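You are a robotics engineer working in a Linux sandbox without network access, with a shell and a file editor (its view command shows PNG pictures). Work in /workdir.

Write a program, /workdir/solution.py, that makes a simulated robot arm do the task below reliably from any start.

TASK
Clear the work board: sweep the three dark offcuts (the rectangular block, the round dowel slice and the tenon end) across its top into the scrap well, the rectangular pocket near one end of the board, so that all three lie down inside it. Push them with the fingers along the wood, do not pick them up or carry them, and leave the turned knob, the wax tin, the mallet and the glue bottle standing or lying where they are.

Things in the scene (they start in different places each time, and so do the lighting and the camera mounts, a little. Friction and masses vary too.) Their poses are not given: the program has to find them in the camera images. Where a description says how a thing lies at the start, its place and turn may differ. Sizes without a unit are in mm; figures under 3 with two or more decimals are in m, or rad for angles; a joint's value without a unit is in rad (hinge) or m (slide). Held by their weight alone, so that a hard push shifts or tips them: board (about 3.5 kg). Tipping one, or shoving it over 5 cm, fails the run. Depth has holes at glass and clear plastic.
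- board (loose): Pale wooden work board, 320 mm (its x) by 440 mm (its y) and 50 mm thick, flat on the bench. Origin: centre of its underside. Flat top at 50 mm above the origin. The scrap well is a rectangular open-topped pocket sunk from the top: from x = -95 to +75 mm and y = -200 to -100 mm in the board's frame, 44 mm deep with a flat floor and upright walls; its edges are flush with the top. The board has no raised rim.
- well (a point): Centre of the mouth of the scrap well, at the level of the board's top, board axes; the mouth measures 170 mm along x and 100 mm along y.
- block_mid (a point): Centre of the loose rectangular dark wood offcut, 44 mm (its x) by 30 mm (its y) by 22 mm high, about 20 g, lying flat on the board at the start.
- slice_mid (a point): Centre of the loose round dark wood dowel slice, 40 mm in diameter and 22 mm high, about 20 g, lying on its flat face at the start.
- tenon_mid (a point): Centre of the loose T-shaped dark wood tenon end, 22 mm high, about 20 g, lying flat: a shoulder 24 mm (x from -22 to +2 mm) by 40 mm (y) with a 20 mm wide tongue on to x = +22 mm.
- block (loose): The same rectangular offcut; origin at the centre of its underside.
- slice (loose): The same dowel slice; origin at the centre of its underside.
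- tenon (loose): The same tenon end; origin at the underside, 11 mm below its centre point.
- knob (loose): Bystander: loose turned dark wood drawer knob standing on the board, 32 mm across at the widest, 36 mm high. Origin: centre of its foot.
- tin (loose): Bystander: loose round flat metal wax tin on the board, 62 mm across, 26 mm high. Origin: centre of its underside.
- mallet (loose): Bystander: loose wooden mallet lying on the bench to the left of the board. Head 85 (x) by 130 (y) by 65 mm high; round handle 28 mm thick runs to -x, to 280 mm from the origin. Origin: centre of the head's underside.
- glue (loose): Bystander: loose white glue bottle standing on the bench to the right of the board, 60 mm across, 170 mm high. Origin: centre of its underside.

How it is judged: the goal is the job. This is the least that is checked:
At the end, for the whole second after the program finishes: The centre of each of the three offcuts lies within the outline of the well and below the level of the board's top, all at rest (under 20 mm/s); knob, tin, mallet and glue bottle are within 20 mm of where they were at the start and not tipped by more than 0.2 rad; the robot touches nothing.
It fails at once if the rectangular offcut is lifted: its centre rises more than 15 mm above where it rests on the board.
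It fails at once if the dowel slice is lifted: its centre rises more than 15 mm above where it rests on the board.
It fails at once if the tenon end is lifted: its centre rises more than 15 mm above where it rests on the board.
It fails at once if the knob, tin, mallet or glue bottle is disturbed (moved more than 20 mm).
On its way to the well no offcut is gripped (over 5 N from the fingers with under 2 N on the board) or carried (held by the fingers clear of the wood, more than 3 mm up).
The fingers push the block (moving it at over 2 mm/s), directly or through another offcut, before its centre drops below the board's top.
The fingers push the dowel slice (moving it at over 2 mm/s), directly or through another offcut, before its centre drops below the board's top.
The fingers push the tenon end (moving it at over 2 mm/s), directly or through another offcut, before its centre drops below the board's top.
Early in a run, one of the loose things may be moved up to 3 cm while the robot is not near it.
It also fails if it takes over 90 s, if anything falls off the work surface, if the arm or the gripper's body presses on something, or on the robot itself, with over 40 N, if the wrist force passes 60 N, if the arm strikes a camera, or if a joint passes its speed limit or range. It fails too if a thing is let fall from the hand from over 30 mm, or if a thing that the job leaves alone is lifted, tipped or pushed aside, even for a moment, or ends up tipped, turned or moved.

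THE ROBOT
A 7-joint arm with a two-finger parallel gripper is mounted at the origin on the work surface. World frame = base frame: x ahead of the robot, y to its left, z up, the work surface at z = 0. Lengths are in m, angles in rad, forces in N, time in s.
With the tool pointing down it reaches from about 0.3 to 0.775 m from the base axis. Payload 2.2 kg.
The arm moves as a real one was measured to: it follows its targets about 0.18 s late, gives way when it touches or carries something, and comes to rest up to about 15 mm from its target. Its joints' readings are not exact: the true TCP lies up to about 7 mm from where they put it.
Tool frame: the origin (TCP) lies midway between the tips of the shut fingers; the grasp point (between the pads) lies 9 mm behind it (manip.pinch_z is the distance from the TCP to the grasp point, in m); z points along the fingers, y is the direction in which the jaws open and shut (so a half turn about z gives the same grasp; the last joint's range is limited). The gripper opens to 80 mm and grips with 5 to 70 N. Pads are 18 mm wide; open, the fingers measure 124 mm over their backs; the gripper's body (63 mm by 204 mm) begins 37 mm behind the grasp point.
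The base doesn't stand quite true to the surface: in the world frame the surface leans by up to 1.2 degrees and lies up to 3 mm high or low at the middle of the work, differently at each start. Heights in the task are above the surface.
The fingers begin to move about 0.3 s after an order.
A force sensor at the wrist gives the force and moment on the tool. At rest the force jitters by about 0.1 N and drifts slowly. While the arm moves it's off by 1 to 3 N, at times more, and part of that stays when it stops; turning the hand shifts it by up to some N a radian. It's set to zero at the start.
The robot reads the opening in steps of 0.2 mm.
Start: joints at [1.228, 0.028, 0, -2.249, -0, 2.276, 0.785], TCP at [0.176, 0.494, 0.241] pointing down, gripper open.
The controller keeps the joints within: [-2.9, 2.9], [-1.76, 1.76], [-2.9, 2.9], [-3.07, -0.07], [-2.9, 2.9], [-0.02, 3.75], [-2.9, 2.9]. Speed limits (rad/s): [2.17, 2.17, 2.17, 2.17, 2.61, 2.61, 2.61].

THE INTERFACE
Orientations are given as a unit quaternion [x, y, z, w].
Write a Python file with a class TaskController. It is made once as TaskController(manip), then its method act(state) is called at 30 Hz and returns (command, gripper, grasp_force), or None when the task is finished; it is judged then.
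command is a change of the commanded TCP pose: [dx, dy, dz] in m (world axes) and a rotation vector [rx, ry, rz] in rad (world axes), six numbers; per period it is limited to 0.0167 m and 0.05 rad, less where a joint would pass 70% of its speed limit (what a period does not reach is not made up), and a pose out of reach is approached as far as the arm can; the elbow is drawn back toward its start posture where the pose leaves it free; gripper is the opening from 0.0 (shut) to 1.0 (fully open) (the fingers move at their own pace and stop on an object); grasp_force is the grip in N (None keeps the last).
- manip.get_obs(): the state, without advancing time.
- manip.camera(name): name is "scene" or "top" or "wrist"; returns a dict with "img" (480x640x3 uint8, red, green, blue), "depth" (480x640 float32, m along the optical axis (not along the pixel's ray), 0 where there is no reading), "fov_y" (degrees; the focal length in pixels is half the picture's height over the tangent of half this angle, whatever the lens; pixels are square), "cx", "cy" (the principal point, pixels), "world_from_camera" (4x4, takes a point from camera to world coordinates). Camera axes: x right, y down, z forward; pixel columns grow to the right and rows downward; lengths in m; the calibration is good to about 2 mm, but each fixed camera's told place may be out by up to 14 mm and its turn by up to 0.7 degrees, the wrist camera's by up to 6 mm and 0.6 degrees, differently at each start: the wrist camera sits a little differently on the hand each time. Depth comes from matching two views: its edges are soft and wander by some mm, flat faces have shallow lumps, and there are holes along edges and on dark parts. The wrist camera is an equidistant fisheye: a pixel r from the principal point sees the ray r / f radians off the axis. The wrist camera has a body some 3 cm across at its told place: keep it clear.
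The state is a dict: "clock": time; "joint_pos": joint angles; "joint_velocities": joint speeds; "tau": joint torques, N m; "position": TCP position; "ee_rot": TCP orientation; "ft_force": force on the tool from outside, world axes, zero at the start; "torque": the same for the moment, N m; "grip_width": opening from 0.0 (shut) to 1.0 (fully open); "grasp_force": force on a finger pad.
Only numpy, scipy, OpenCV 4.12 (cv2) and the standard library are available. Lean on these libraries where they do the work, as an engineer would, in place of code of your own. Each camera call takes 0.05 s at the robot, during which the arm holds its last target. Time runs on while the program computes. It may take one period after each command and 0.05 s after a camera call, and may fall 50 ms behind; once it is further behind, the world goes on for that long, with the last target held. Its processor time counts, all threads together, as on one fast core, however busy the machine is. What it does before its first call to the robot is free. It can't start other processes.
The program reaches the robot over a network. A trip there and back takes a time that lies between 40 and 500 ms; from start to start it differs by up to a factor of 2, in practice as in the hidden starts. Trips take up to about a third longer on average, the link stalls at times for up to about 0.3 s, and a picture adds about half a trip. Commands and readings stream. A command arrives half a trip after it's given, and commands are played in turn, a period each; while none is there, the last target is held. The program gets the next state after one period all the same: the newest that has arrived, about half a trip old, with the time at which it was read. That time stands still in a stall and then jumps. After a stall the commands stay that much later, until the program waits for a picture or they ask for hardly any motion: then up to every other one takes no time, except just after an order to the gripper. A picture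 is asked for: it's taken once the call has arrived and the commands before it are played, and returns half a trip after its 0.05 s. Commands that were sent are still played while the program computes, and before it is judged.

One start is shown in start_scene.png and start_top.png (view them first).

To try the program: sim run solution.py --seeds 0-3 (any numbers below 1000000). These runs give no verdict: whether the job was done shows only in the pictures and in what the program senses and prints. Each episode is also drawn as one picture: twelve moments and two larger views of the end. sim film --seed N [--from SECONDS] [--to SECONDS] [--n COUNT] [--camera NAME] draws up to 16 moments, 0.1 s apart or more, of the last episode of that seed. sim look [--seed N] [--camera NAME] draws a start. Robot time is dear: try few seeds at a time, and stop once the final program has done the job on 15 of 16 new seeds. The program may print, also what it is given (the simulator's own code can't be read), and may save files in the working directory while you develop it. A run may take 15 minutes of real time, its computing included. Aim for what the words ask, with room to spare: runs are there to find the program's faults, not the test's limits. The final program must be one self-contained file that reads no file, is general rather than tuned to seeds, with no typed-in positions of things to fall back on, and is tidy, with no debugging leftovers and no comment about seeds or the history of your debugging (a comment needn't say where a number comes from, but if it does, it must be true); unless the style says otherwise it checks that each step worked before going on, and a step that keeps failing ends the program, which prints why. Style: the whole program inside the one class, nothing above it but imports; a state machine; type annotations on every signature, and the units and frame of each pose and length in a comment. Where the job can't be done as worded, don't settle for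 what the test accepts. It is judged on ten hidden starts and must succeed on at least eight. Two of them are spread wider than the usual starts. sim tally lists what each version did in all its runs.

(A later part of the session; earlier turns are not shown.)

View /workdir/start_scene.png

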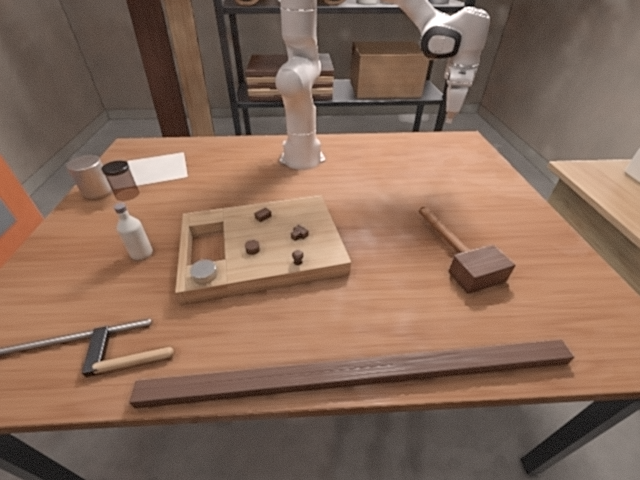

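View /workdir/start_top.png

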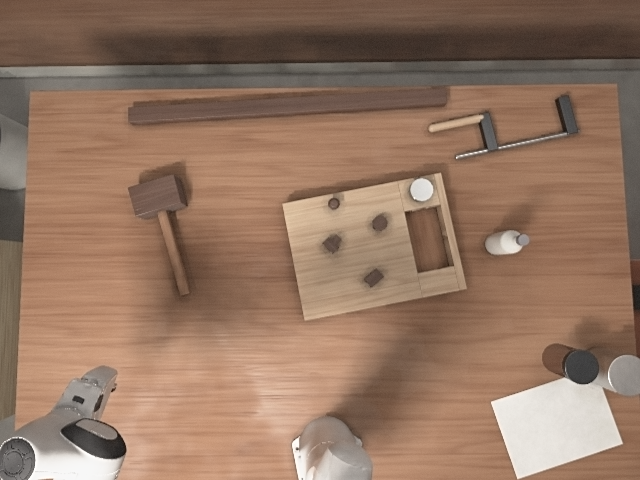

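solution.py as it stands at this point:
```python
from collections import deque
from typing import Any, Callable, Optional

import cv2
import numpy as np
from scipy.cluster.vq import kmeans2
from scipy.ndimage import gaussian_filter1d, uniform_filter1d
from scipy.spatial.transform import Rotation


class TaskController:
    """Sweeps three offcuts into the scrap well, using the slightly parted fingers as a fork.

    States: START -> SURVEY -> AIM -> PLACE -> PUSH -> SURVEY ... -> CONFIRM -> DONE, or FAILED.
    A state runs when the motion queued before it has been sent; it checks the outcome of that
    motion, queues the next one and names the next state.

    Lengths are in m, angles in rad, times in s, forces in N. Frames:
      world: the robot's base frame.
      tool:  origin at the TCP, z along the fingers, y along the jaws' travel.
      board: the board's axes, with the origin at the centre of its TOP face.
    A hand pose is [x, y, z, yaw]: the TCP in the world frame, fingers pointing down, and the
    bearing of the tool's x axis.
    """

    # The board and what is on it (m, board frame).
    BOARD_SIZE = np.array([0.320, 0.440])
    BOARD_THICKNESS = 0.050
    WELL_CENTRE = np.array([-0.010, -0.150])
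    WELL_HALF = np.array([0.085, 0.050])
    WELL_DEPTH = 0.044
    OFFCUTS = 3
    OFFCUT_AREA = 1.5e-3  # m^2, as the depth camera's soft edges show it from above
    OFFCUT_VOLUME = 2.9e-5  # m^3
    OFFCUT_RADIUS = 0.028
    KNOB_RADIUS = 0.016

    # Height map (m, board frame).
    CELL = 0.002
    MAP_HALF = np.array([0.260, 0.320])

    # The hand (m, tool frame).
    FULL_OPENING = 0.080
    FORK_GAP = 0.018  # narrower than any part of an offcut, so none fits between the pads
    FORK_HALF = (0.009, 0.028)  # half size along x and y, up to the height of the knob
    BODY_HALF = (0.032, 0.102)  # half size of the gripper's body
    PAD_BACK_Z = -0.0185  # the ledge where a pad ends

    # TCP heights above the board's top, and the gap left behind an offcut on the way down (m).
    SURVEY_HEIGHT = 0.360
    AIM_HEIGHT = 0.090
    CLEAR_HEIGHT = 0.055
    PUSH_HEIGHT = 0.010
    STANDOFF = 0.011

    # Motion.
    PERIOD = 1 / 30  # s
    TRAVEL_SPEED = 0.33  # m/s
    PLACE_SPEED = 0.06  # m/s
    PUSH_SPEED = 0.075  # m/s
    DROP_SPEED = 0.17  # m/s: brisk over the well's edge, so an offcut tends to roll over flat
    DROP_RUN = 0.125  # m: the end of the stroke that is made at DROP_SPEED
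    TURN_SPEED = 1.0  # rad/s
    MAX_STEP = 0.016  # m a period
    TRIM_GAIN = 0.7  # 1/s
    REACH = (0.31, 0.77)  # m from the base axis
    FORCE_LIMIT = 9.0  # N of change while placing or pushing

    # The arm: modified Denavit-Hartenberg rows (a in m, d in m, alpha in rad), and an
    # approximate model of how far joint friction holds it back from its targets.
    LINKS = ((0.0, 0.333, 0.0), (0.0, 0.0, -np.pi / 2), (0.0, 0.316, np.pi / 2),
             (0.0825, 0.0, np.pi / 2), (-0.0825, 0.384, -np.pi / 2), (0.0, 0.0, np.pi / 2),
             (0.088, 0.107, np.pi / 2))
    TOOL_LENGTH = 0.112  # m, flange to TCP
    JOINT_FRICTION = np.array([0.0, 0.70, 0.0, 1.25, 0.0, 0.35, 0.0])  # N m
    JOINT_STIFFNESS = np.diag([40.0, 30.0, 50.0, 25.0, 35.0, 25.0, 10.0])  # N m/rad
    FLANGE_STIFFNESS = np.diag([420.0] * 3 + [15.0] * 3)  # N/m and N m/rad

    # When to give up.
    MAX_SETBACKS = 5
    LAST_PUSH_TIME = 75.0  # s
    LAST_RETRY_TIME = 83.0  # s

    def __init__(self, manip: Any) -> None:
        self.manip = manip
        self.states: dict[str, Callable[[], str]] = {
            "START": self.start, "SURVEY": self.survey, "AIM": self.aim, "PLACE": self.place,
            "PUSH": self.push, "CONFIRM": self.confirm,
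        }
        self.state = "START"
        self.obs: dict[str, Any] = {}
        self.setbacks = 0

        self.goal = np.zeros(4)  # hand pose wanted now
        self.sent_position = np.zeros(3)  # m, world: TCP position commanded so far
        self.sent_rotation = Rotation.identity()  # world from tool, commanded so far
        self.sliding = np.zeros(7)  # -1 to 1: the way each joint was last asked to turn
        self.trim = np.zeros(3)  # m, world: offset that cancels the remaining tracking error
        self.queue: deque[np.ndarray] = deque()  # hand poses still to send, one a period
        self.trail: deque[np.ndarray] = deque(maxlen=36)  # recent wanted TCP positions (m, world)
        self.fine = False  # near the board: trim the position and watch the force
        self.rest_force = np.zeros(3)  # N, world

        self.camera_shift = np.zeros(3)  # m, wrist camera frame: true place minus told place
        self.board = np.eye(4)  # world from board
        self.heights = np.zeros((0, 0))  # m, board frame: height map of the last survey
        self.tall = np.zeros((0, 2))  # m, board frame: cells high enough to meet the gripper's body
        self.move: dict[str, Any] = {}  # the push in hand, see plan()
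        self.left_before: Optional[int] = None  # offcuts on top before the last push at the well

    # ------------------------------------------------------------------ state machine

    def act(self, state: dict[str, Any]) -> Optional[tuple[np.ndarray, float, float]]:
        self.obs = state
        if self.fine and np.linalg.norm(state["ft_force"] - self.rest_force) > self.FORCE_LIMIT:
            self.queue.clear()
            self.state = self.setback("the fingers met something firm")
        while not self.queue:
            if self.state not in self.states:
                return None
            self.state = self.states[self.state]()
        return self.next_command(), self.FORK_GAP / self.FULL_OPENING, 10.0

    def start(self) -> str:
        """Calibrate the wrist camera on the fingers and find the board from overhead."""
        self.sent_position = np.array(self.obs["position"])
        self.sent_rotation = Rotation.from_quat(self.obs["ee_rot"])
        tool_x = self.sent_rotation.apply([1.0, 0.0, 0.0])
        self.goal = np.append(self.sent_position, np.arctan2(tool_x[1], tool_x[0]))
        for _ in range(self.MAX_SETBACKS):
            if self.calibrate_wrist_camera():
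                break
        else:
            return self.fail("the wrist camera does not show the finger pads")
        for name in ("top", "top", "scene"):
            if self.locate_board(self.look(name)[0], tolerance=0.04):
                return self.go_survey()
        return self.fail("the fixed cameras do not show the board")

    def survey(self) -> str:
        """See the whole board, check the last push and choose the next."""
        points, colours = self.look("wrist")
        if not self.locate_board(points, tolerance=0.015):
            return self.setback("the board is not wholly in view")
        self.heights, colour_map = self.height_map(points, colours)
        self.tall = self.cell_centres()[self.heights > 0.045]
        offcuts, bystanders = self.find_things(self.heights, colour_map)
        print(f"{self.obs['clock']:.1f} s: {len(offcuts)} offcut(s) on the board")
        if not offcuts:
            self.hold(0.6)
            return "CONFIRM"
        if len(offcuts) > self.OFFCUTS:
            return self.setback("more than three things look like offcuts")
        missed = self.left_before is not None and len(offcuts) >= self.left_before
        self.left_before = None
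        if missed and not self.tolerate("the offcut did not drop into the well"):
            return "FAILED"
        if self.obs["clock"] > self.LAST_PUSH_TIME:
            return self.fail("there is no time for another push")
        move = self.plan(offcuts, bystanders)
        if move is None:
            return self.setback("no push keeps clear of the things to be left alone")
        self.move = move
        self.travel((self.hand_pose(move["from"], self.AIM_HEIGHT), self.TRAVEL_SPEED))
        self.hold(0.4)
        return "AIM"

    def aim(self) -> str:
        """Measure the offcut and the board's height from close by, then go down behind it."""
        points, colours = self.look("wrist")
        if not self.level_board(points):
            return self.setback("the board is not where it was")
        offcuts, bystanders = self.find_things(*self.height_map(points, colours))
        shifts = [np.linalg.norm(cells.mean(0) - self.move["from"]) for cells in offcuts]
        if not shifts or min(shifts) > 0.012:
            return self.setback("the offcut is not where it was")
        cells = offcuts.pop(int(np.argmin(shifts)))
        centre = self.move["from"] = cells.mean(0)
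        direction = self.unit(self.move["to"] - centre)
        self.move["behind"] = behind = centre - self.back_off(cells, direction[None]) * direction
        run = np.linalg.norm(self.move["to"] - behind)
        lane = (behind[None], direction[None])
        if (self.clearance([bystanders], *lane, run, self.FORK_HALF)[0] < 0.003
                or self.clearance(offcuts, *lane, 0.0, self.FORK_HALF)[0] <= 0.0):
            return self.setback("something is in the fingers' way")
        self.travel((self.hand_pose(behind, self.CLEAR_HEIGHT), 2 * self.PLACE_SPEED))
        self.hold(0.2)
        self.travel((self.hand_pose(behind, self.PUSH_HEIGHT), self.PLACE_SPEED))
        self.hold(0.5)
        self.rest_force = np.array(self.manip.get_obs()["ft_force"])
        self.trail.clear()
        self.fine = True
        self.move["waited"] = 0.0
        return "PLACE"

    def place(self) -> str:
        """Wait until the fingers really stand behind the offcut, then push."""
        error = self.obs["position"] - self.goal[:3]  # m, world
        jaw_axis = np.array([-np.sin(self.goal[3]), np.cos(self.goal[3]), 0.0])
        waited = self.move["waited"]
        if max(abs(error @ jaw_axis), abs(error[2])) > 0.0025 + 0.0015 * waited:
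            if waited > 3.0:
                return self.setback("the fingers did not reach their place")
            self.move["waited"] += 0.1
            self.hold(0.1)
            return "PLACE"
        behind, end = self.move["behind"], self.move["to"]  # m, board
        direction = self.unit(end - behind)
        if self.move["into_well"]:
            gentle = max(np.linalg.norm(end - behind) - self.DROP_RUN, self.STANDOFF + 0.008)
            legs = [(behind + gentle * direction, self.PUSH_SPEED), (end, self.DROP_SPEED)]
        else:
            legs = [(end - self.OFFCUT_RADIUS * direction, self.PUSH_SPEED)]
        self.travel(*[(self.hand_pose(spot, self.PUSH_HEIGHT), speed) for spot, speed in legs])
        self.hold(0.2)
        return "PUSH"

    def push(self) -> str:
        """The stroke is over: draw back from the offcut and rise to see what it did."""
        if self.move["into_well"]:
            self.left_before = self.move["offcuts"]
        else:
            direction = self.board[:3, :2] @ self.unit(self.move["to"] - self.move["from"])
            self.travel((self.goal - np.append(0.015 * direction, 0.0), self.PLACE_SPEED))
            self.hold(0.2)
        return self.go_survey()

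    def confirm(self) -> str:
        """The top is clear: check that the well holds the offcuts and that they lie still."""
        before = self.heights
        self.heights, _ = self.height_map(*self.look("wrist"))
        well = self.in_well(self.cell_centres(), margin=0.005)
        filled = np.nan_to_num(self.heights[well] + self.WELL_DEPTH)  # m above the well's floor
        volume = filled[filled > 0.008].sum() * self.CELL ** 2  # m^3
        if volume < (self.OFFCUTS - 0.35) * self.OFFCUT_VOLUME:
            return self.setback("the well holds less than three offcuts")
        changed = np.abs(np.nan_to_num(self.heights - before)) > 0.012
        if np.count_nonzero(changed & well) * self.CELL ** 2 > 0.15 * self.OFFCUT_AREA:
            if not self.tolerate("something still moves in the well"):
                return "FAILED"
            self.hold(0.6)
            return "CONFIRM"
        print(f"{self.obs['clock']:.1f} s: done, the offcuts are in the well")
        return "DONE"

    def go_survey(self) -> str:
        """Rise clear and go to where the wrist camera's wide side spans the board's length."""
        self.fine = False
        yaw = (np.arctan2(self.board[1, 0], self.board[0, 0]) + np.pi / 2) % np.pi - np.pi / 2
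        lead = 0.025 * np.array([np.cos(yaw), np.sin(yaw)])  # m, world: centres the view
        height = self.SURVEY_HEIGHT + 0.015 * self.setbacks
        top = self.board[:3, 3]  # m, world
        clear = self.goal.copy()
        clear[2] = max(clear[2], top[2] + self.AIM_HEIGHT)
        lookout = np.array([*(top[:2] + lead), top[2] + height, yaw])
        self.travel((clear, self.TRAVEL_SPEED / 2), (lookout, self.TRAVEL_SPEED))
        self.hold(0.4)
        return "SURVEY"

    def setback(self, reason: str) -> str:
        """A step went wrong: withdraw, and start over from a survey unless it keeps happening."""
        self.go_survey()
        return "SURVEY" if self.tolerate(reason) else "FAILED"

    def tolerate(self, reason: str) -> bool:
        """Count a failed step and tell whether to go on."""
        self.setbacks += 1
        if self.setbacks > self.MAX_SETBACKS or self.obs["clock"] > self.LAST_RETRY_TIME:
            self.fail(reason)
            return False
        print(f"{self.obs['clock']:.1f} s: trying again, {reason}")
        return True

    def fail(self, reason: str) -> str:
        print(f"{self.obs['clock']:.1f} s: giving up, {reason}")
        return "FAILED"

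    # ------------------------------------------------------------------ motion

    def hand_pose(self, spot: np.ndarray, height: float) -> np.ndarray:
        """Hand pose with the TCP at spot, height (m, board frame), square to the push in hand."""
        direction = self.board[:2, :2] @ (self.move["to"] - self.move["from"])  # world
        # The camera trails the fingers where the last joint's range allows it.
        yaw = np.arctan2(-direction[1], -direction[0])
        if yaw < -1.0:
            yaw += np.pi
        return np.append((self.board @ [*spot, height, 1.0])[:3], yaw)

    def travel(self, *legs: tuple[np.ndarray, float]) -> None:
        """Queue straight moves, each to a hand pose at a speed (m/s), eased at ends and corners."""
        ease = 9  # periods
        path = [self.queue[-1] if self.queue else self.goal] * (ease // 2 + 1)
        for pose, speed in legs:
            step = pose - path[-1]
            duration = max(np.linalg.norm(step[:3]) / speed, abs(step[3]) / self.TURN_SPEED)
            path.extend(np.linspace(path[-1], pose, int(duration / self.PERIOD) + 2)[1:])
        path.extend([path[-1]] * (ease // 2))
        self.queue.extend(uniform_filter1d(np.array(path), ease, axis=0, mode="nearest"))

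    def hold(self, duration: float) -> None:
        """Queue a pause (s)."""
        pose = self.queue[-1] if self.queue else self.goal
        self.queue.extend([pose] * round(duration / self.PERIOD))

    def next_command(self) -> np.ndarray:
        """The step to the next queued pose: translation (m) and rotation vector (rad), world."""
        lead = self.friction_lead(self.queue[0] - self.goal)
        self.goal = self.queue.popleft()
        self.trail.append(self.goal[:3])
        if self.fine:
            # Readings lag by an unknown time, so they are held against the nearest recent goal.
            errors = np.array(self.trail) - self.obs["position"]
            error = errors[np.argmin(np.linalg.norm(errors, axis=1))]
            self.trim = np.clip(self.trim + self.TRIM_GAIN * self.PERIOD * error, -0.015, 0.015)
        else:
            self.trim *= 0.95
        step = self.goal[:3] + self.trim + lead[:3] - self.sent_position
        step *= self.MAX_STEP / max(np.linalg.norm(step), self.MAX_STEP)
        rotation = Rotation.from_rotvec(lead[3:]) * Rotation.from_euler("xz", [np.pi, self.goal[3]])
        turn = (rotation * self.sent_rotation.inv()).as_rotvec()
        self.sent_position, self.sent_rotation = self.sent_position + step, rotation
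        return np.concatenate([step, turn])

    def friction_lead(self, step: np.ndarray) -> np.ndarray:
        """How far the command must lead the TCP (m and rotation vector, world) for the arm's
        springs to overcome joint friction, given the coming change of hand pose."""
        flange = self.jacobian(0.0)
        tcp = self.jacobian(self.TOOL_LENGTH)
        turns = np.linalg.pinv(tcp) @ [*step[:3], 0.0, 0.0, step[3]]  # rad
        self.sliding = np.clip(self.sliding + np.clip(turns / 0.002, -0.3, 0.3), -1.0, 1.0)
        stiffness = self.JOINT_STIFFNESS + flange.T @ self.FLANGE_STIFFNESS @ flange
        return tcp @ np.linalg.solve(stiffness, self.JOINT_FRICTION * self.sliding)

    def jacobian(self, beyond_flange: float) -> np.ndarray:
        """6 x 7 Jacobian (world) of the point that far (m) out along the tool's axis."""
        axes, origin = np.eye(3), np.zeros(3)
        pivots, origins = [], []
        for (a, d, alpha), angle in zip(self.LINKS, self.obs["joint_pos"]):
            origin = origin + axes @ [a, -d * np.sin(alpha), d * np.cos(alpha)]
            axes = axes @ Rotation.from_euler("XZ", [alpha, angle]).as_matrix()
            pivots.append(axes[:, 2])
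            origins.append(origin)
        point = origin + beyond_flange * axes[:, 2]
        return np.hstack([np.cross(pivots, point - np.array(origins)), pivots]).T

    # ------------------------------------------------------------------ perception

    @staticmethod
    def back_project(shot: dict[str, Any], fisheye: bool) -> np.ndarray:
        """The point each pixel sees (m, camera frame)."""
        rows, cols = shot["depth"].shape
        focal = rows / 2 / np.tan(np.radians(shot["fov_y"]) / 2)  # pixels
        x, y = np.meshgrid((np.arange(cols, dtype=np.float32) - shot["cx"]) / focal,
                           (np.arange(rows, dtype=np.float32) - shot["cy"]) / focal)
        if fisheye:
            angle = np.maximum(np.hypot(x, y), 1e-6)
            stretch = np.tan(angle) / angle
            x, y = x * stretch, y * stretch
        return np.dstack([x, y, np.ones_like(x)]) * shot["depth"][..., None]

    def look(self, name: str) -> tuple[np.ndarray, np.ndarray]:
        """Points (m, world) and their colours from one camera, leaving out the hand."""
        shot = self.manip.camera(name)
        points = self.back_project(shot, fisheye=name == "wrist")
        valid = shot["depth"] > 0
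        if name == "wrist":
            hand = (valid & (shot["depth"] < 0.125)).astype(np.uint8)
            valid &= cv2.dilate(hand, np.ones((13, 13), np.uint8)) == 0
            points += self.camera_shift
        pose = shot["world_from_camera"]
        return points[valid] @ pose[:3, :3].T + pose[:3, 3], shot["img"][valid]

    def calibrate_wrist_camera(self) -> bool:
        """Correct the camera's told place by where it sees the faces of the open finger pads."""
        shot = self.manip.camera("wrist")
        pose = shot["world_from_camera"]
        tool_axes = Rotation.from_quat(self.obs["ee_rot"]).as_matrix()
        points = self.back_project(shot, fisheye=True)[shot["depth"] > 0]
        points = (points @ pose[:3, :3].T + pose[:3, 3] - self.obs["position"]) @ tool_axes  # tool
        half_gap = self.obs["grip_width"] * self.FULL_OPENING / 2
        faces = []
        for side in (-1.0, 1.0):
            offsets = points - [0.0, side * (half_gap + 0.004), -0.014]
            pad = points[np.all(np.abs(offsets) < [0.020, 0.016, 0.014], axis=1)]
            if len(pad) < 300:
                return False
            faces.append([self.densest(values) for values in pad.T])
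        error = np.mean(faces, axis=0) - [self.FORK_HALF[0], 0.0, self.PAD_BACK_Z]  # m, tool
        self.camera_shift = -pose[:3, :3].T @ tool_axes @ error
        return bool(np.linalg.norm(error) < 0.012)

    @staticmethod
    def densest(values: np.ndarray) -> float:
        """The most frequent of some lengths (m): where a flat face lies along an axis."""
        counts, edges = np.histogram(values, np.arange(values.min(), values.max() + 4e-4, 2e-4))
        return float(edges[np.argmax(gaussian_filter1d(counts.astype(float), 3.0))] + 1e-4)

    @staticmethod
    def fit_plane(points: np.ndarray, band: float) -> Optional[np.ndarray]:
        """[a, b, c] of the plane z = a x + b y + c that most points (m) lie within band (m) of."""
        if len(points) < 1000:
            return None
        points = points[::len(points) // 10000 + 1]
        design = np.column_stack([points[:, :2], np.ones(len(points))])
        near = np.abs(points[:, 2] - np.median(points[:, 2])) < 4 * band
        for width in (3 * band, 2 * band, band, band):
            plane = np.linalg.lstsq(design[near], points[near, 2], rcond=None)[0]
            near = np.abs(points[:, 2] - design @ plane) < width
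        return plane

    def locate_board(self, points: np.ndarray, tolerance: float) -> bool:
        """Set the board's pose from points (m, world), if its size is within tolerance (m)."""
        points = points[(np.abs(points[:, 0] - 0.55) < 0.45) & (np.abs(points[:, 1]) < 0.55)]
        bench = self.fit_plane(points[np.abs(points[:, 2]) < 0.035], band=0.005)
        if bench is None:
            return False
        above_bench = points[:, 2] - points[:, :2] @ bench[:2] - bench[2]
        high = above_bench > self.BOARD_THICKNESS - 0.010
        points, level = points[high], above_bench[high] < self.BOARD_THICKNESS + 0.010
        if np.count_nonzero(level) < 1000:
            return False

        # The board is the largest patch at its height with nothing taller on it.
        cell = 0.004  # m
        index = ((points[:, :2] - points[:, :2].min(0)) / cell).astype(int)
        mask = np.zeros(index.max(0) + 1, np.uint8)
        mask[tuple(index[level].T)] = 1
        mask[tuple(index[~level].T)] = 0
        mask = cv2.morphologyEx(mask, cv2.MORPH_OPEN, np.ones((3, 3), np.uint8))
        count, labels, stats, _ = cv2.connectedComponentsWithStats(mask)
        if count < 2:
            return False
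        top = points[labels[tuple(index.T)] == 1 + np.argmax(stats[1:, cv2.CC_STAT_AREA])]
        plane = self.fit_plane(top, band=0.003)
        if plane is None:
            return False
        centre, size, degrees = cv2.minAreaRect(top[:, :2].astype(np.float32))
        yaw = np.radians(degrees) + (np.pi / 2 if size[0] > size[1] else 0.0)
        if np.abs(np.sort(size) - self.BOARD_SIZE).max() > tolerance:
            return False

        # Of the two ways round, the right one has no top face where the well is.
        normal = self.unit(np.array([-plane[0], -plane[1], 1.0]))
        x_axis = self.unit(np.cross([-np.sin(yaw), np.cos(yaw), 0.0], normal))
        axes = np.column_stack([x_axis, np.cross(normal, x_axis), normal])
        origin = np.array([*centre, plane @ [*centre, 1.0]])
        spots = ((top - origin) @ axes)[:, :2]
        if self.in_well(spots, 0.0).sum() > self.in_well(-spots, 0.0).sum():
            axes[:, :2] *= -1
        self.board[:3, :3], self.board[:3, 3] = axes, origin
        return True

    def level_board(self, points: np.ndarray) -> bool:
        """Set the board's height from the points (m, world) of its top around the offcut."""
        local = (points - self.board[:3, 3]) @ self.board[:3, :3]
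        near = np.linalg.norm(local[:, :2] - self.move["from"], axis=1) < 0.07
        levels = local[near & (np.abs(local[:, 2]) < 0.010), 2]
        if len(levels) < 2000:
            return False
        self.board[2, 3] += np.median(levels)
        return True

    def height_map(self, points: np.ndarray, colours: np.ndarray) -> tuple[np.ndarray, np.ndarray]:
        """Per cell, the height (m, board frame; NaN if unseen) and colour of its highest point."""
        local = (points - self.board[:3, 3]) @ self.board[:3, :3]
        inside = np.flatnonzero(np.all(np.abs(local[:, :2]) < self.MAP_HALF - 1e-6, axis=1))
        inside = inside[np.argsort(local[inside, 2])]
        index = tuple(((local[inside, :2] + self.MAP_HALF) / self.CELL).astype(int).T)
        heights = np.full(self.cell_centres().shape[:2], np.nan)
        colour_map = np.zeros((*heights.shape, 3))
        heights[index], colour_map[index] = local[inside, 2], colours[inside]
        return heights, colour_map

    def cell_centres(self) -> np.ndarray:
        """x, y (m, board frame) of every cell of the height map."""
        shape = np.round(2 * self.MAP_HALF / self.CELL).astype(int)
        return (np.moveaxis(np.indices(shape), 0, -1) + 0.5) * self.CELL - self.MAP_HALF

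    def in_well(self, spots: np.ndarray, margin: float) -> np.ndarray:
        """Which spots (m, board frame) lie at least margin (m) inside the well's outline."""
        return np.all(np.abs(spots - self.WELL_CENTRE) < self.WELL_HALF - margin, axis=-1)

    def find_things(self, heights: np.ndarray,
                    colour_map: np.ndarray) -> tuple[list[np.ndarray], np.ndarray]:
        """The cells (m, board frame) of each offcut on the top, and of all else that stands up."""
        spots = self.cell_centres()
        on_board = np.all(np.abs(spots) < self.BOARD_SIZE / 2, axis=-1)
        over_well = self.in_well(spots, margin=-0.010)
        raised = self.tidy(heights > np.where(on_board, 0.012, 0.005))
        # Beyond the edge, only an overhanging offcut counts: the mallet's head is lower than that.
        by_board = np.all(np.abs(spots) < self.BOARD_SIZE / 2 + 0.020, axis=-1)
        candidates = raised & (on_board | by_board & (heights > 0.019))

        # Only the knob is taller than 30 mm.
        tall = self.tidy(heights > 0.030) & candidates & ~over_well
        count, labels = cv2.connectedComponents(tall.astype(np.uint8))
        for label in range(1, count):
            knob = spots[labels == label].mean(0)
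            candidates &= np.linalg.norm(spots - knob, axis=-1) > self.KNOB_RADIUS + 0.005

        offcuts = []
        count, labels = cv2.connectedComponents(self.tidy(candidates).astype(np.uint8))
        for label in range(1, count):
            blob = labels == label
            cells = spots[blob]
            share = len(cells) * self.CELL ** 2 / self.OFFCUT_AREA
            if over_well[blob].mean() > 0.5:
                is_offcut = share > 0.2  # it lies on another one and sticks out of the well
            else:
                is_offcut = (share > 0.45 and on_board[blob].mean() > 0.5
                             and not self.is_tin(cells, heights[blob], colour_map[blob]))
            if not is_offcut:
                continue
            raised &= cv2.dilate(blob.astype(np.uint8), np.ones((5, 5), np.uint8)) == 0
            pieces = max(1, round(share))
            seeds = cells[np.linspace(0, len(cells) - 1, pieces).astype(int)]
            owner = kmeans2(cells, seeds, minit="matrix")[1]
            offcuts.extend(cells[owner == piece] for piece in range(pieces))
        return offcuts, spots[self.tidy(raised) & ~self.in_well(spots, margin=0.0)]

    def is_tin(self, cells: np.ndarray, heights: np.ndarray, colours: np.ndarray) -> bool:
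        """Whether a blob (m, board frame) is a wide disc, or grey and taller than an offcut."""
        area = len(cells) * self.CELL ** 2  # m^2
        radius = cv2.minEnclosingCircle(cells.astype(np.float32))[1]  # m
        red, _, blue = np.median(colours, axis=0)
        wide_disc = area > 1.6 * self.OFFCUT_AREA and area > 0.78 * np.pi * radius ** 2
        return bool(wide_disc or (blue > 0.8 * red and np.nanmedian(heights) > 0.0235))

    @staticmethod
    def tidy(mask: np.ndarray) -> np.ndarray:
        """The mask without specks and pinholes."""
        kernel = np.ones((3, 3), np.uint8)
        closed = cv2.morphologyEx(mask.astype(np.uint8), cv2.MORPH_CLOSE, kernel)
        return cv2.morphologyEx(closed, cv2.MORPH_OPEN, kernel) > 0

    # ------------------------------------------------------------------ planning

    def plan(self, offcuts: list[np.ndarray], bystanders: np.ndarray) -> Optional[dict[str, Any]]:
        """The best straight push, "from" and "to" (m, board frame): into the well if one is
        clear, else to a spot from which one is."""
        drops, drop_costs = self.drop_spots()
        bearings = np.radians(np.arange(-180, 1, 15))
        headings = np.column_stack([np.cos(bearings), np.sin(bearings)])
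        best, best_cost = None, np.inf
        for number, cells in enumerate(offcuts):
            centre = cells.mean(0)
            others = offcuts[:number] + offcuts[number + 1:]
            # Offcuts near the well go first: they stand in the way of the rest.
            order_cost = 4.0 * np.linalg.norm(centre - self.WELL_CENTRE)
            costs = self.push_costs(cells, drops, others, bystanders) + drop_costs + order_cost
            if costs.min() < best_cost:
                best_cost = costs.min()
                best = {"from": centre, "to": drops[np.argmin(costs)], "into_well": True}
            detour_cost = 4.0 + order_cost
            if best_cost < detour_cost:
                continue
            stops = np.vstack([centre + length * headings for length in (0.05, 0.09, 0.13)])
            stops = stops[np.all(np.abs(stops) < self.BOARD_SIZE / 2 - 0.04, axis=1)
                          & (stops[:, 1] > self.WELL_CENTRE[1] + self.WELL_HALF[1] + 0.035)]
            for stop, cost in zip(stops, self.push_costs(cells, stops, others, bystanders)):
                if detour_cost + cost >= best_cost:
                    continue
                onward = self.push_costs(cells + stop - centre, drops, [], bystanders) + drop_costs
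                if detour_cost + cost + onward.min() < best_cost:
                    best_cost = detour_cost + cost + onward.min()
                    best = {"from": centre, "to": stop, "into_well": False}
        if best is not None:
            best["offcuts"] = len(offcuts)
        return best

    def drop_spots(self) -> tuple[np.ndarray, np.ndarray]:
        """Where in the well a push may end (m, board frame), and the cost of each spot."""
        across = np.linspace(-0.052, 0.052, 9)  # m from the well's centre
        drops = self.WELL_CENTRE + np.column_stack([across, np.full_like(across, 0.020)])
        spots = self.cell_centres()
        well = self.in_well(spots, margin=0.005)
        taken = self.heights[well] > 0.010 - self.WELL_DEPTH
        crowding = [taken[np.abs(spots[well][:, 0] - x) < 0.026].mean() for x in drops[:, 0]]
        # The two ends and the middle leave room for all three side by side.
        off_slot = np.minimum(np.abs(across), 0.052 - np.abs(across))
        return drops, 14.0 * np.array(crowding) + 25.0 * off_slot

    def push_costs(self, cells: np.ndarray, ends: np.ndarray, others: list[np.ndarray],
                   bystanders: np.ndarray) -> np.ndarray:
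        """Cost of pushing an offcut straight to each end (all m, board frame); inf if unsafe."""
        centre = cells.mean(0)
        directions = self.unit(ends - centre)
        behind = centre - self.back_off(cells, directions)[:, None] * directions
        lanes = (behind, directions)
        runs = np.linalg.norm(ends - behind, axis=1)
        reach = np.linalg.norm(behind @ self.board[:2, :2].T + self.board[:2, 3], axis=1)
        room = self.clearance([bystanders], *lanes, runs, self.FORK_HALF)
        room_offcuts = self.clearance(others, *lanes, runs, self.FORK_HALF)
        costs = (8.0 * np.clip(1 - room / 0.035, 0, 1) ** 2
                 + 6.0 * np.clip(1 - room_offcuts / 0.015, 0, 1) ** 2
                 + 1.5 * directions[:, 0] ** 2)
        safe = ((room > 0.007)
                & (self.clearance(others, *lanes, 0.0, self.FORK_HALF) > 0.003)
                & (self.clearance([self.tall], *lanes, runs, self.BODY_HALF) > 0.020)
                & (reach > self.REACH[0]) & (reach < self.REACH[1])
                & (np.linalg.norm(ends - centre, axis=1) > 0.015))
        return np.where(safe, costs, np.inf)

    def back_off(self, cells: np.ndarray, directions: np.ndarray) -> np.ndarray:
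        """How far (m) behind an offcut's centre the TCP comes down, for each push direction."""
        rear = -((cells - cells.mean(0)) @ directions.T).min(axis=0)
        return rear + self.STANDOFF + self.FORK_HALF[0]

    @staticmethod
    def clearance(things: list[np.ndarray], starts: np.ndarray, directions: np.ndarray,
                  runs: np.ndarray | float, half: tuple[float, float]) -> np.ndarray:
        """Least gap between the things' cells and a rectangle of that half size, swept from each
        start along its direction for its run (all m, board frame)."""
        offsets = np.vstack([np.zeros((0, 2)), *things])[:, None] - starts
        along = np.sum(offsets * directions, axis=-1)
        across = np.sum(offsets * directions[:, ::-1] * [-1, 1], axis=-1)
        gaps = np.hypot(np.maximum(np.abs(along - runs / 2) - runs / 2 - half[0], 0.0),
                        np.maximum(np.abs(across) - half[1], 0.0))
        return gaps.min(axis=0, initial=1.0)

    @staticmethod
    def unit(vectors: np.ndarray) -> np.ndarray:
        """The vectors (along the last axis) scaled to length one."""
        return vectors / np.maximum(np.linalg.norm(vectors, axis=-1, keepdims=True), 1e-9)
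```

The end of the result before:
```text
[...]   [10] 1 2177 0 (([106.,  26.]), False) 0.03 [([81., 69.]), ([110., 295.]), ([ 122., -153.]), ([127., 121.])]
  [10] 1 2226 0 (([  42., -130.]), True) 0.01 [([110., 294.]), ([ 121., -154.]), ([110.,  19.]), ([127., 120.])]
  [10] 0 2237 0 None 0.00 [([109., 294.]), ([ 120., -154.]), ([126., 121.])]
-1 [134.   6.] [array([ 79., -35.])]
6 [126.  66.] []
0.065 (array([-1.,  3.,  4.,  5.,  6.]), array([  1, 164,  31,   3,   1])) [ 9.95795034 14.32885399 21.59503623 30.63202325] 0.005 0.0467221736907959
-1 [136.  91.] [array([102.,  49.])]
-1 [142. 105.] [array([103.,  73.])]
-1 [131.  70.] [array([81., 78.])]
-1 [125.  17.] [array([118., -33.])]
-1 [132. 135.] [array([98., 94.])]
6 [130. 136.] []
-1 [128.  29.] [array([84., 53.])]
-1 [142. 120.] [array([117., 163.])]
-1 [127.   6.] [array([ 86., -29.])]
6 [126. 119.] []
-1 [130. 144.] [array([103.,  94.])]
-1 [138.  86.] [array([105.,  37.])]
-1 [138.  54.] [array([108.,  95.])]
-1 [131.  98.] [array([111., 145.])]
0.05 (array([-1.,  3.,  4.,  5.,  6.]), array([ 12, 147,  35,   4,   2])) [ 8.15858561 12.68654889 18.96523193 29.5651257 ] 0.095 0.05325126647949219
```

```bash
cd /workdir; python3 - <<'E'
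s=open('solution.py').read()
def rep(a,b):
    global s
    assert s.count(a)==1,a
    s=s.replace(a,b)
rep('''        if np.abs(np.sort(size) - self.BOARD_SIZE).max() > tolerance:''','''        blur = 0.007  # m that the soft depth edges add to the outline
        if np.abs(np.sort(size) - blur - self.BOARD_SIZE).max() > tolerance:''')
rep("np.arange(-180, 1, 15)","np.arange(0, 360, 10)")
rep('''        across = np.linspace(-0.052, 0.052, 9)  # m from the well's centre
''','''        across = np.linspace(-0.052, 0.040, 9)  # m from the well's centre, shy of the tin's end
''')
rep("np.minimum(np.abs(across), 0.052 - np.abs(across))","np.abs(across[:, None] - across[::4]).min(axis=1)")
rep('''        costs = (8.0 * np.clip(1 - room / 0.035, 0, 1) ** 2
''','''        # Once under way the offcut may ride off-centre on the fork, so it wants a wider lane.
        lead_in = np.minimum(0.085, runs)  # m
        room_ahead = self.clearance([bystanders], behind + lead_in[:, None] * directions,
                                    directions, runs - lead_in, self.FORK_HALF) - 0.010
        costs = (12.0 * np.clip(1 - np.minimum(room, room_ahead) / 0.028, 0, 1) ** 2
''')
rep("safe = ((room > 0.007)","safe = ((room > 0.005)")
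rep("run, self.FORK_HALF)[0] < 0.003","run, self.FORK_HALF)[0] < 0.002")
open('solution.py','w').write(s)
E
python3 lay.py; cat solution.py tail.py > dev.py; sim run dev.py --seeds 20-25
```

```text
7 [126.  66.] [array([-42.,  10.]), array([-30., -59.]), array([-66., 123.])]
0.065 (array([3., 4., 5., 7.]), array([145,  49,   5,   1])) [19.02520584 22.77532635 28.40623463 30.24194224] 0.005 0.16666603088378906
-1 [142. 105.] [array([103.,  73.])]
6 [129.  45.] []
7 [126. 119.] [array([-88., -35.]), array([-41., -39.]), array([-107.,  111.])]
0.05 (array([-1.,  3.,  4.,  5.,  6.,  7.]), array([  1, 133,  56,   8,   1,   1])) [ 5.70442021 13.14352438 23.55933678 29.95195737] 0.08 0.15272068977355957
seed 20: ran (39.51 s, 0.17 s of it while the program computed)
  peaks (forces smoothed over 0.04 s; joint_speed as a share of its limit): {'wrist_N': 2.47, 'joint_speed': 0.45}
  printed:
    tool err [ 0.3  0.5 -1.9]
    3.5 s: 3 offcut(s) on the board
      plan [-75. -34.] [ -62. -130.] True room [126.] [1568, 1644, 1312]
    13.9 s: 2 offcut(s) on the board
      plan [ 45. -46.] [  30. -130.] True room [34.] [1588, 1324]
    23.3 s: 1 offcut(s) on the board
      plan [-103.  176.] [ -16. -130.] True room [80.] [1600]
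    36.8 s: 0 offcut(s) on the board
    37.8 s: done, the offcuts are in the well
    vol 104 cm3, area over 27mm 1752, max 46
    lat/height min [-2.   7.7] max [ 2.6 12.5]
    file 472422
seed 21: ran (42.51 s, 0.26 s of it while the program computed)
  peaks (forces smoothed over 0.04 s; joint_speed as a share of its limit): {'wrist_N': 1.95, 'joint_speed': 0.46}
  printed:
    tool err [ 1.5  0.  -0.9]
    3.5 s: 3 offcut(s) on the board
      plan [-22. -33.] [ -16. -130.] True room [81.] [1788, 1464, 1412]
    13.8 s: 2 offcut(s) on the board
      plan [  3. 135.] [ -62. -130.] True room [71.] [1792, 1412]
    25.8 s: 1 offcut(s) on the board
      plan [-88. 157.] [  30. -130.] True room [36.] [1696]
    39.7 s: 0 offcut(s) on the board
    40.8 s: done, the offcuts are in the well
    vol 110 cm3, area over 27mm 1624, max 45
    lat/height min [-4.4  7.1] max [ 5.3 15.5]
    file 507833
seed 22: ran (42.95 s, 0.17 s of it while the program computed)
  peaks (forces smoothed over 0.04 s; joint_speed as a share of its limit): {'wrist_N': 1.95, 'joint_speed': 0.45}
  printed:
    tool err [-2.9  0.6  2.2]
    3.3 s: 3 offcut(s) on the board
      plan [ 50. -32.] [  19. -130.] True room [40.] [1480, 1408, 1632]
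    15.2 s: 2 offcut(s) on the board
      plan [-53. 160.] [ -62. -130.] True room [123.] [1456, 1628]
    27.8 s: 1 offcut(s) on the board
      plan [ 78. 179.] [ -62. -130.] True room [20.] [1652]
    40.2 s: 0 offcut(s) on the board
    41.2 s: done, the offcuts are in the well
    vol 114 cm3, area over 27mm 2496, max 46
    lat/height min [-5.8  5.3] max [ 4.4 16.5]
    file 463391
seed 23: ran (40.62 s, 0.17 s of it while the program computed)
  peaks (forces smoothed over 0.04 s; joint_speed as a share of its limit): {'wrist_N': 1.94, 'joint_speed': 0.45}
  printed:
    tool err [-1.1  0.4 -4.5]
    3.3 s: 3 offcut(s) on the board
      plan [ 43. -39.] [  30. -130.] True room [34.] [1420, 1716, 1360]
    12.8 s: 2 offcut(s) on the board
      plan [-115.   88.] [ -62. -130.] True room [126.] [1504, 1672]
    25.1 s: 1 offcut(s) on the board
      plan [-51. 161.] [ -16. -130.] True room [80.] [1692]
    37.8 s: 0 offcut(s) on the board
    38.9 s: done, the offcuts are in the well
    vol 104 cm3, area over 27mm 1624, max 40
    lat/height min [-4.7  7.2] max [ 4.7 15.9]
    file 467420
seed 24: ran (40.38 s, 0.15 s of it while the program computed)
  peaks (forces smoothed over 0.04 s; joint_speed as a share of its limit): {'wrist_N': 1.93, 'joint_speed': 0.44}
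  printed:
    tool err [4.  1.  2.5]
    3.5 s: 3 offcut(s) on the board
      plan [-40.  14.] [ -16. -130.] True room [78.] [1368, 1488, 1552]
    14.5 s: 2 offcut(s) on the board
      plan [ 39. -19.] [  30. -130.] True room [32.] [1404, 1508]
    24.6 s: 1 offcut(s) on the board
      plan [-91. 170.] [ -62. -130.] True room [124.] [1440]
    37.7 s: 0 offcut(s) on the board
    38.6 s: done, the offcuts are in the well
    vol 98 cm3, area over 27mm 1560, max 40
    lat/height min [-1.6  7.4] max [ 1.9 13.4]
    file 457597
seed 25: ran (39.88 s, 0.22 s of it while the program computed)
  peaks (forces smoothed over 0.04 s; joint_speed as a share of its limit): {'wrist_N': 1.96, 'joint_speed': 0.45}
  printed:
    tool err [-3.  -3.4 -0.6]
    3.2 s: 3 offcut(s) on the board
      plan [ 14. -49.] [ -16. -130.] True room [68.] [1688, 1448, 1524]
    12.2 s: 2 offcut(s) on the board
      plan [ -9. 154.] [  19. -130.] True room [42.] [1676, 1408]
    24.9 s: 1 offcut(s) on the board
      plan [-120.  124.] [ -62. -130.] True room [122.] [1660]
    37.2 s: 0 offcut(s) on the board
    38.2 s: done, the offcuts are in the well
    vol 104 cm3, area over 27mm 1652, max 40
    lat/height min [-4.4  7. ] max [ 2.5 14.3]
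    file 478409
seed 20 drawn, picture: /workdir/pics/film_16_20.png
seed 21 drawn, picture: /workdir/pics/film_16_21.png
seed 22 drawn, picture: /workdir/pics/film_16_22.png
seed 23 drawn, picture: /workdir/pics/film_16_23.png
seed 24 drawn, picture: /workdir/pics/film_16_24.png
seed 25 drawn, picture: /workdir/pics/film_16_25.png
6 run
```

```bash
cd /workdir; cat > ends.py <<'E'
import pickle,sys,cv2,numpy as np
from solution import TaskController as T
class M:
    def camera(s,n): return s.c
rows=[]
for f in sys.argv[1:]:
    rec,log=pickle.load(open(f'data/run_{f}.pkl','rb'));m=M();t=T(m)
    sv=[r for r in rec if r['state']=='SURVEY'];out=[];pos=[]
    m.c=rec[1]['shot'];P,C=t.look('top');t.locate_board(P,.04)
    def things(P,C):
        h,cm=t.height_map(P,C);n,l=cv2.connectedComponents(t.tidy(h>.012).astype('u1'));S=t.cell_centres()
        return h,[np.round(S[l==k].mean(0)*1000).astype(int).tolist() for k in range(1,n) if (l==k).sum()>60]
    print(f,'top',things(P,C)[1])
    for r in (sv[0],sv[-1]):
        m.c=r['shot'];t.camera_shift=r['shift'];P,C=t.look('wrist');t.locate_board(P,.015);h,th=things(P,C);print('   ',np.round(t.board[:2,3]*1000),th)
        out.append(r['shot']['img'][30:330,100:540,::-1])
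    w=cv2.applyColorMap(np.clip(np.nan_to_num(h+.046)/.06*255,0,255).astype('u1'),cv2.COLORMAP_TURBO)[::-1,::-1][80:190,-120:-50]
    out.append(cv2.resize(w,(190,300),interpolation=0));rows.append(np.hstack(out))
if len(rows)%2: rows.append(rows[-1]*0)
cv2.imwrite('pics/a.png',np.vstack([np.hstack(rows[i:i+2]) for i in range(0,len(rows),2)]))
E
python3 ends.py 472422 507833 463391 467420 457597 478409
```

View /workdir/pics/a.png

```text
472422 top [[-106, 174], [-77, -32], [43, -45], [124, -131], [124, 46]]
    [610. -78.] [[-103, 177], [-75, -34], [46, -46], [124, -135], [125, 48]]
    [611. -78.] [[124, -134], [125, 49]]
507833 top [[-87, 157], [-26, -32], [5, 132], [123, -139], [128, 134]]
    [614. -57.] [[-89, 158], [-22, -33], [6, 134], [125, -140], [127, 137]]
    [615. -56.] [[124, -140], [126, 137]]
463391 top [[-53, 160], [52, -31], [75, 179], [120, -134], [130, 131]]
    [575. -10.] [[-54, 160], [50, -32], [78, 178], [120, -137], [128, 131]]
    [575. -11.] [[120, -137], [127, 131]]
467420 top [[-114, 86], [-51, 160], [43, -41], [121, -136], [132, 85]]
    [633.  -8.] [[-115, 88], [-50, 160], [43, -39], [124, -136], [130, 89]]
    [632.  -8.] [[126, -136], [132, 89]]
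457597 top [[-92, 170], [-42, 16], [40, -18], [121, -125], [125, 53]]
    [559. -89.] [[-92, 170], [-40, 14], [39, -19], [122, -126], [127, 55]]
    [558. -89.] [[122, -127], [128, 54]]
478409 top [[-121, 124], [-12, 154], [8, -51], [117, -126], [130, 40]]
    [584.  -6.] [[-119, 125], [-9, 153], [14, -49], [121, -129], [133, 39]]
    [584.  -7.] [[121, -128], [132, 41]]
```

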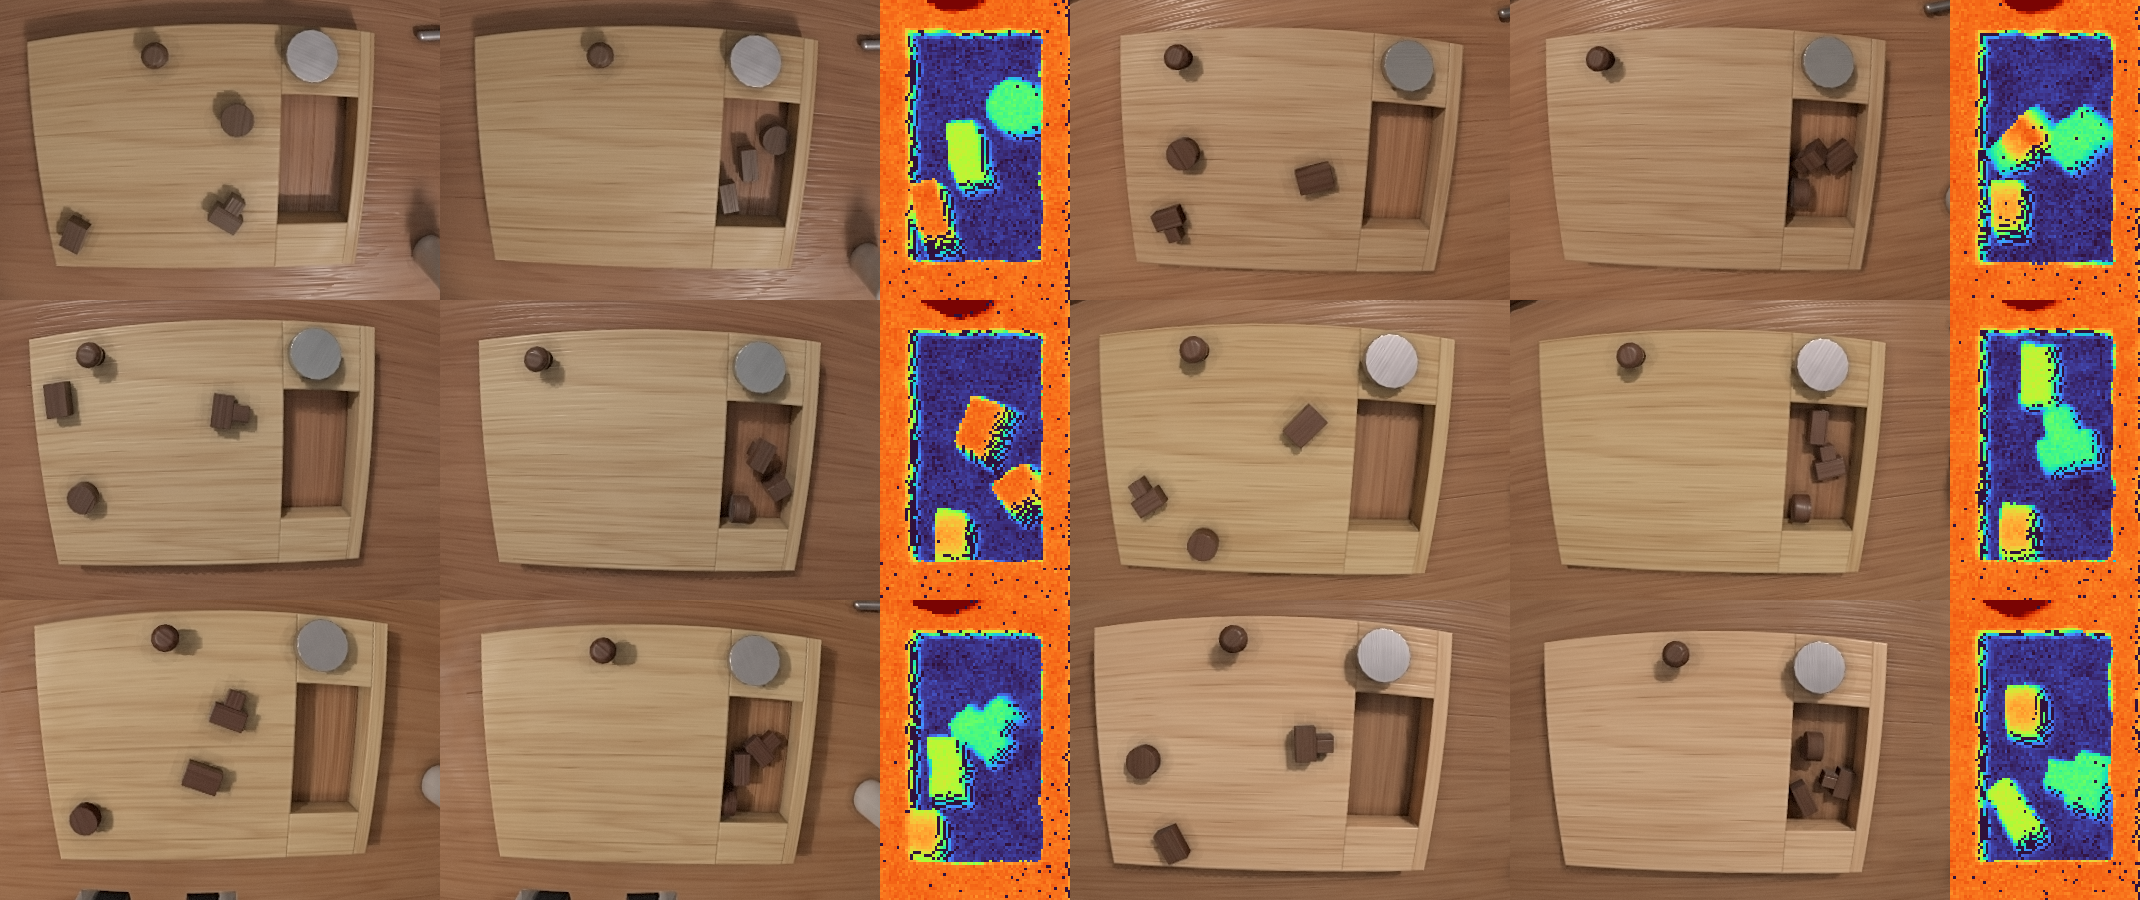

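```bash
cd /workdir; python3 - <<'E'
s=open('solution.py').read()
def rep(a,b):
    global s
    assert s.count(a)==1,a
    s=s.replace(a,b)
rep("self.push_costs(cells + stop - centre, drops, [], bystanders) + drop_costs","drop_costs + self.push_costs(cells + stop - centre, drops, others, bystanders)")
rep("PUSH_HEIGHT = 0.010","PUSH_HEIGHT = 0.009")
rep("DROP_SPEED = 0.17  # m/s: brisk over the well's edge, so an offcut tends to roll over flat","DROP_SPEED = 0.15  # m/s: brisk over the well's edge, so an offcut lands clear of the wall")
rep("    REACH = (0.31, 0.77)  # m from the base axis\n","""    STRETCHED_SPEED = 0.17  # m/s: beyond EASY_REACH the elbow has to turn much faster
    EASY_REACH = 0.68  # m from the base axis
    REACH = (0.30, 0.775)  # m from the base axis
""")
rep('''        lookout = np.array([*(top[:2] + lead), top[2] + height, yaw])
''','''        lookout = np.array([*(top[:2] + lead), top[2] + height, yaw])
        lookout[:2] *= min(1.0, (self.EASY_REACH - 0.01) / np.linalg.norm(lookout[:2]))
''')
rep('''            step = pose - path[-1]
''','''            step = pose - path[-1]
            if max(np.linalg.norm(pose[:2]), np.linalg.norm(path[-1][:2])) > self.EASY_REACH:
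                speed = min(speed, self.STRETCHED_SPEED)
''')
rep('''        self.move: dict[str, Any] = {}  # the push in hand, see plan()
''','''        # The push in hand: the offcut goes "from" "to", the TCP starts "behind" it (m, board
        # frame), and "into_well" tells a finishing push from a detour.
        self.move: dict[str, Any] = {}
        self.waited = 0.0  # s spent waiting for the fingers to settle
        self.left = self.OFFCUTS  # offcuts on the top at the last survey
        self.expect_drop = False  # the last push should have put one of them in the well
''')
rep("        self.left_before: Optional[int] = None  # offcuts on top before the last push at the well\n","")
rep('''        missed = self.left_before is not None and len(offcuts) >= self.left_before
        self.left_before = None
''','''        missed = self.expect_drop and len(offcuts) >= self.left
        self.left, self.expect_drop = len(offcuts), False
''')
rep('self.move["waited"] = 0.0','self.waited = 0.0')
rep('        waited = self.move["waited"]\n','')
rep('0.0015 * waited','0.0015 * self.waited');rep('if waited > 3.0','if self.waited > 3.0');rep('self.move["waited"] += 0.1','self.waited += 0.1')
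rep('''        if self.move["into_well"]:
            self.left_before = self.move["offcuts"]
        else:
''','''        self.expect_drop = self.move["into_well"]
        if not self.expect_drop:
''')
rep('''        if best is not None:
            best["offcuts"] = len(offcuts)
''','')
open('solution.py','w').write(s)
E
python3 lay.py
cat > inj1.py <<'E'

_B2 = TaskController
class TaskController(_B2):
    n=0
    def plan(s,o,b):
        r=_B2.plan(s,o,b); s.n+=1
        if s.n==1: r['from']=r['from']+[.025,0]
        return r
    def place(s):
        if s.n==2:
            s.travel((s.goal-[0,0,.035,0],.03)); s.hold(1.); return 'PUSH'
        if s.n==3:   # air stroke from full stretch
            s.fine=False; s.n+=1
            a=np.array([.755,.175,.13,1.1]);s.travel((s.goal+[0,0,.1,0],.1),(np.array([.6,0,.4,0]),.33));s.travel((a+[-.02,-.035,.04,0],.33));s.hold(.3);s.travel((a,.1));s.hold(.9);s.states['X']=s.x;return 'X'
        return _B2.place(s)
    def x(s):
        print('stretch err',np.round(1000*(s.obs['position']-s.goal[:3]),1)); s.expect_drop=True; return s.go_survey()
E
cat > inj2.py <<'E'

_B2 = TaskController
class TaskController(_B2):
    DROP_SPEED=.06
    def drop_spots(s):
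        d,c=_B2.drop_spots(s)
        s.k=getattr(s,'k',0)+1
        if s.k<=3: c=np.where(np.arange(9)==4,0,3.9)
        return d,c
E
cat solution.py tail.py inj1.py > dev1.py; cat solution.py tail.py inj2.py > dev2.py; sim run dev1.py --seeds 3; sim run dev2.py --seeds 10
```

```text
0.065 (array([3., 4., 5.]), array([145,  51,   4])) [19.02520584 22.69112597 28.28922602 30.24194224] 0.005 0.346698522567749
-1 [142. 105.] [array([103.,  73.])]
0.05 (array([-1.,  3.,  4.,  5.]), array([  1, 135,  58,   6])) [ 5.70442021 13.14352438 23.55933678 29.98414702] 0.095 0.30062127113342285
seed 3: ran (71.38 s, 0.89 s of it while the program computed)
  peaks (forces smoothed over 0.04 s; joint_speed as a share of its limit): {'wrist_N': 11.86, 'joint_speed': 0.44}
  printed:
    tool err [ 0.4  0.5 -2.4]
    3.5 s: 3 offcut(s) on the board
      plan [  8. -18.] [  30. -130.] True room [37.] [1656, 1448, 1364]
    6.2 s: trying again, the offcut is not where it was
    8.7 s: 3 offcut(s) on the board
      plan [  7. -17.] [  30. -130.] True room [38.] [1428, 1688, 1348]
    15.7 s: trying again, the fingers met something firm
    18.8 s: 3 offcut(s) on the board
      plan [  7. -18.] [ -62. -130.] True room [99.] [1616, 1420, 1396]
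    stretch err [ 1.1 -2.5  1.3]
    34.1 s: 3 offcut(s) on the board
    34.1 s: trying again, the offcut did not drop into the well
      plan [  7. -17.] [  30. -130.] True room [36.] [1452, 1660, 1352]
    44.9 s: 2 offcut(s) on the board
      plan [-27.  63.] [ -62. -130.] True room [103.] [1636, 1412]
    55.8 s: 1 offcut(s) on the board
      plan [-32. 165.] [ -16. -130.] True room [85.] [1368]
    68.6 s: 0 offcut(s) on the board
    69.7 s: done, the offcuts are in the well
    vol 99 cm3, area over 27mm 2160, max 45
    lat/height min [-2.5  1.6] max [ 2.6 13.1]
    file 456466
seed 3 drawn, picture: /workdir/pics/film_17_3.png
1 run
seed 10: ran (53.89 s, 0.47 s of it while the program computed)
  peaks (forces smoothed over 0.04 s; joint_speed as a share of its limit): {'wrist_N': 2.05, 'joint_speed': 0.45}
  printed:
    tool err [-3.9  2.1  2.8]
    3.4 s: 3 offcut(s) on the board
      plan [ 37. -27.] [ -16. -130.] True room [57.] [1444, 1432, 1512]
    14.4 s: 2 offcut(s) on the board
      plan [12. 63.] [ -16. -130.] True room [65.] [1404, 1440]
    27.0 s: 1 offcut(s) on the board
      plan [ -7. 175.] [ -16. -130.] True room [76.] [1404]
    41.5 s: 1 offcut(s) on the board
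    41.5 s: trying again, the offcut did not drop into the well
      plan [ -11. -149.] [ -62. -130.] True room [52.] [880]
    50.9 s: 0 offcut(s) on the board
    52.1 s: done, the offcuts are in the well
    vol 112 cm3, area over 27mm 2656, max 41
    lat/height min [-4.1  5.7] max [ 1.4 10.7]
    file 508675
seed 10 drawn, picture: /workdir/pics/film_18_10.png
1 run
```

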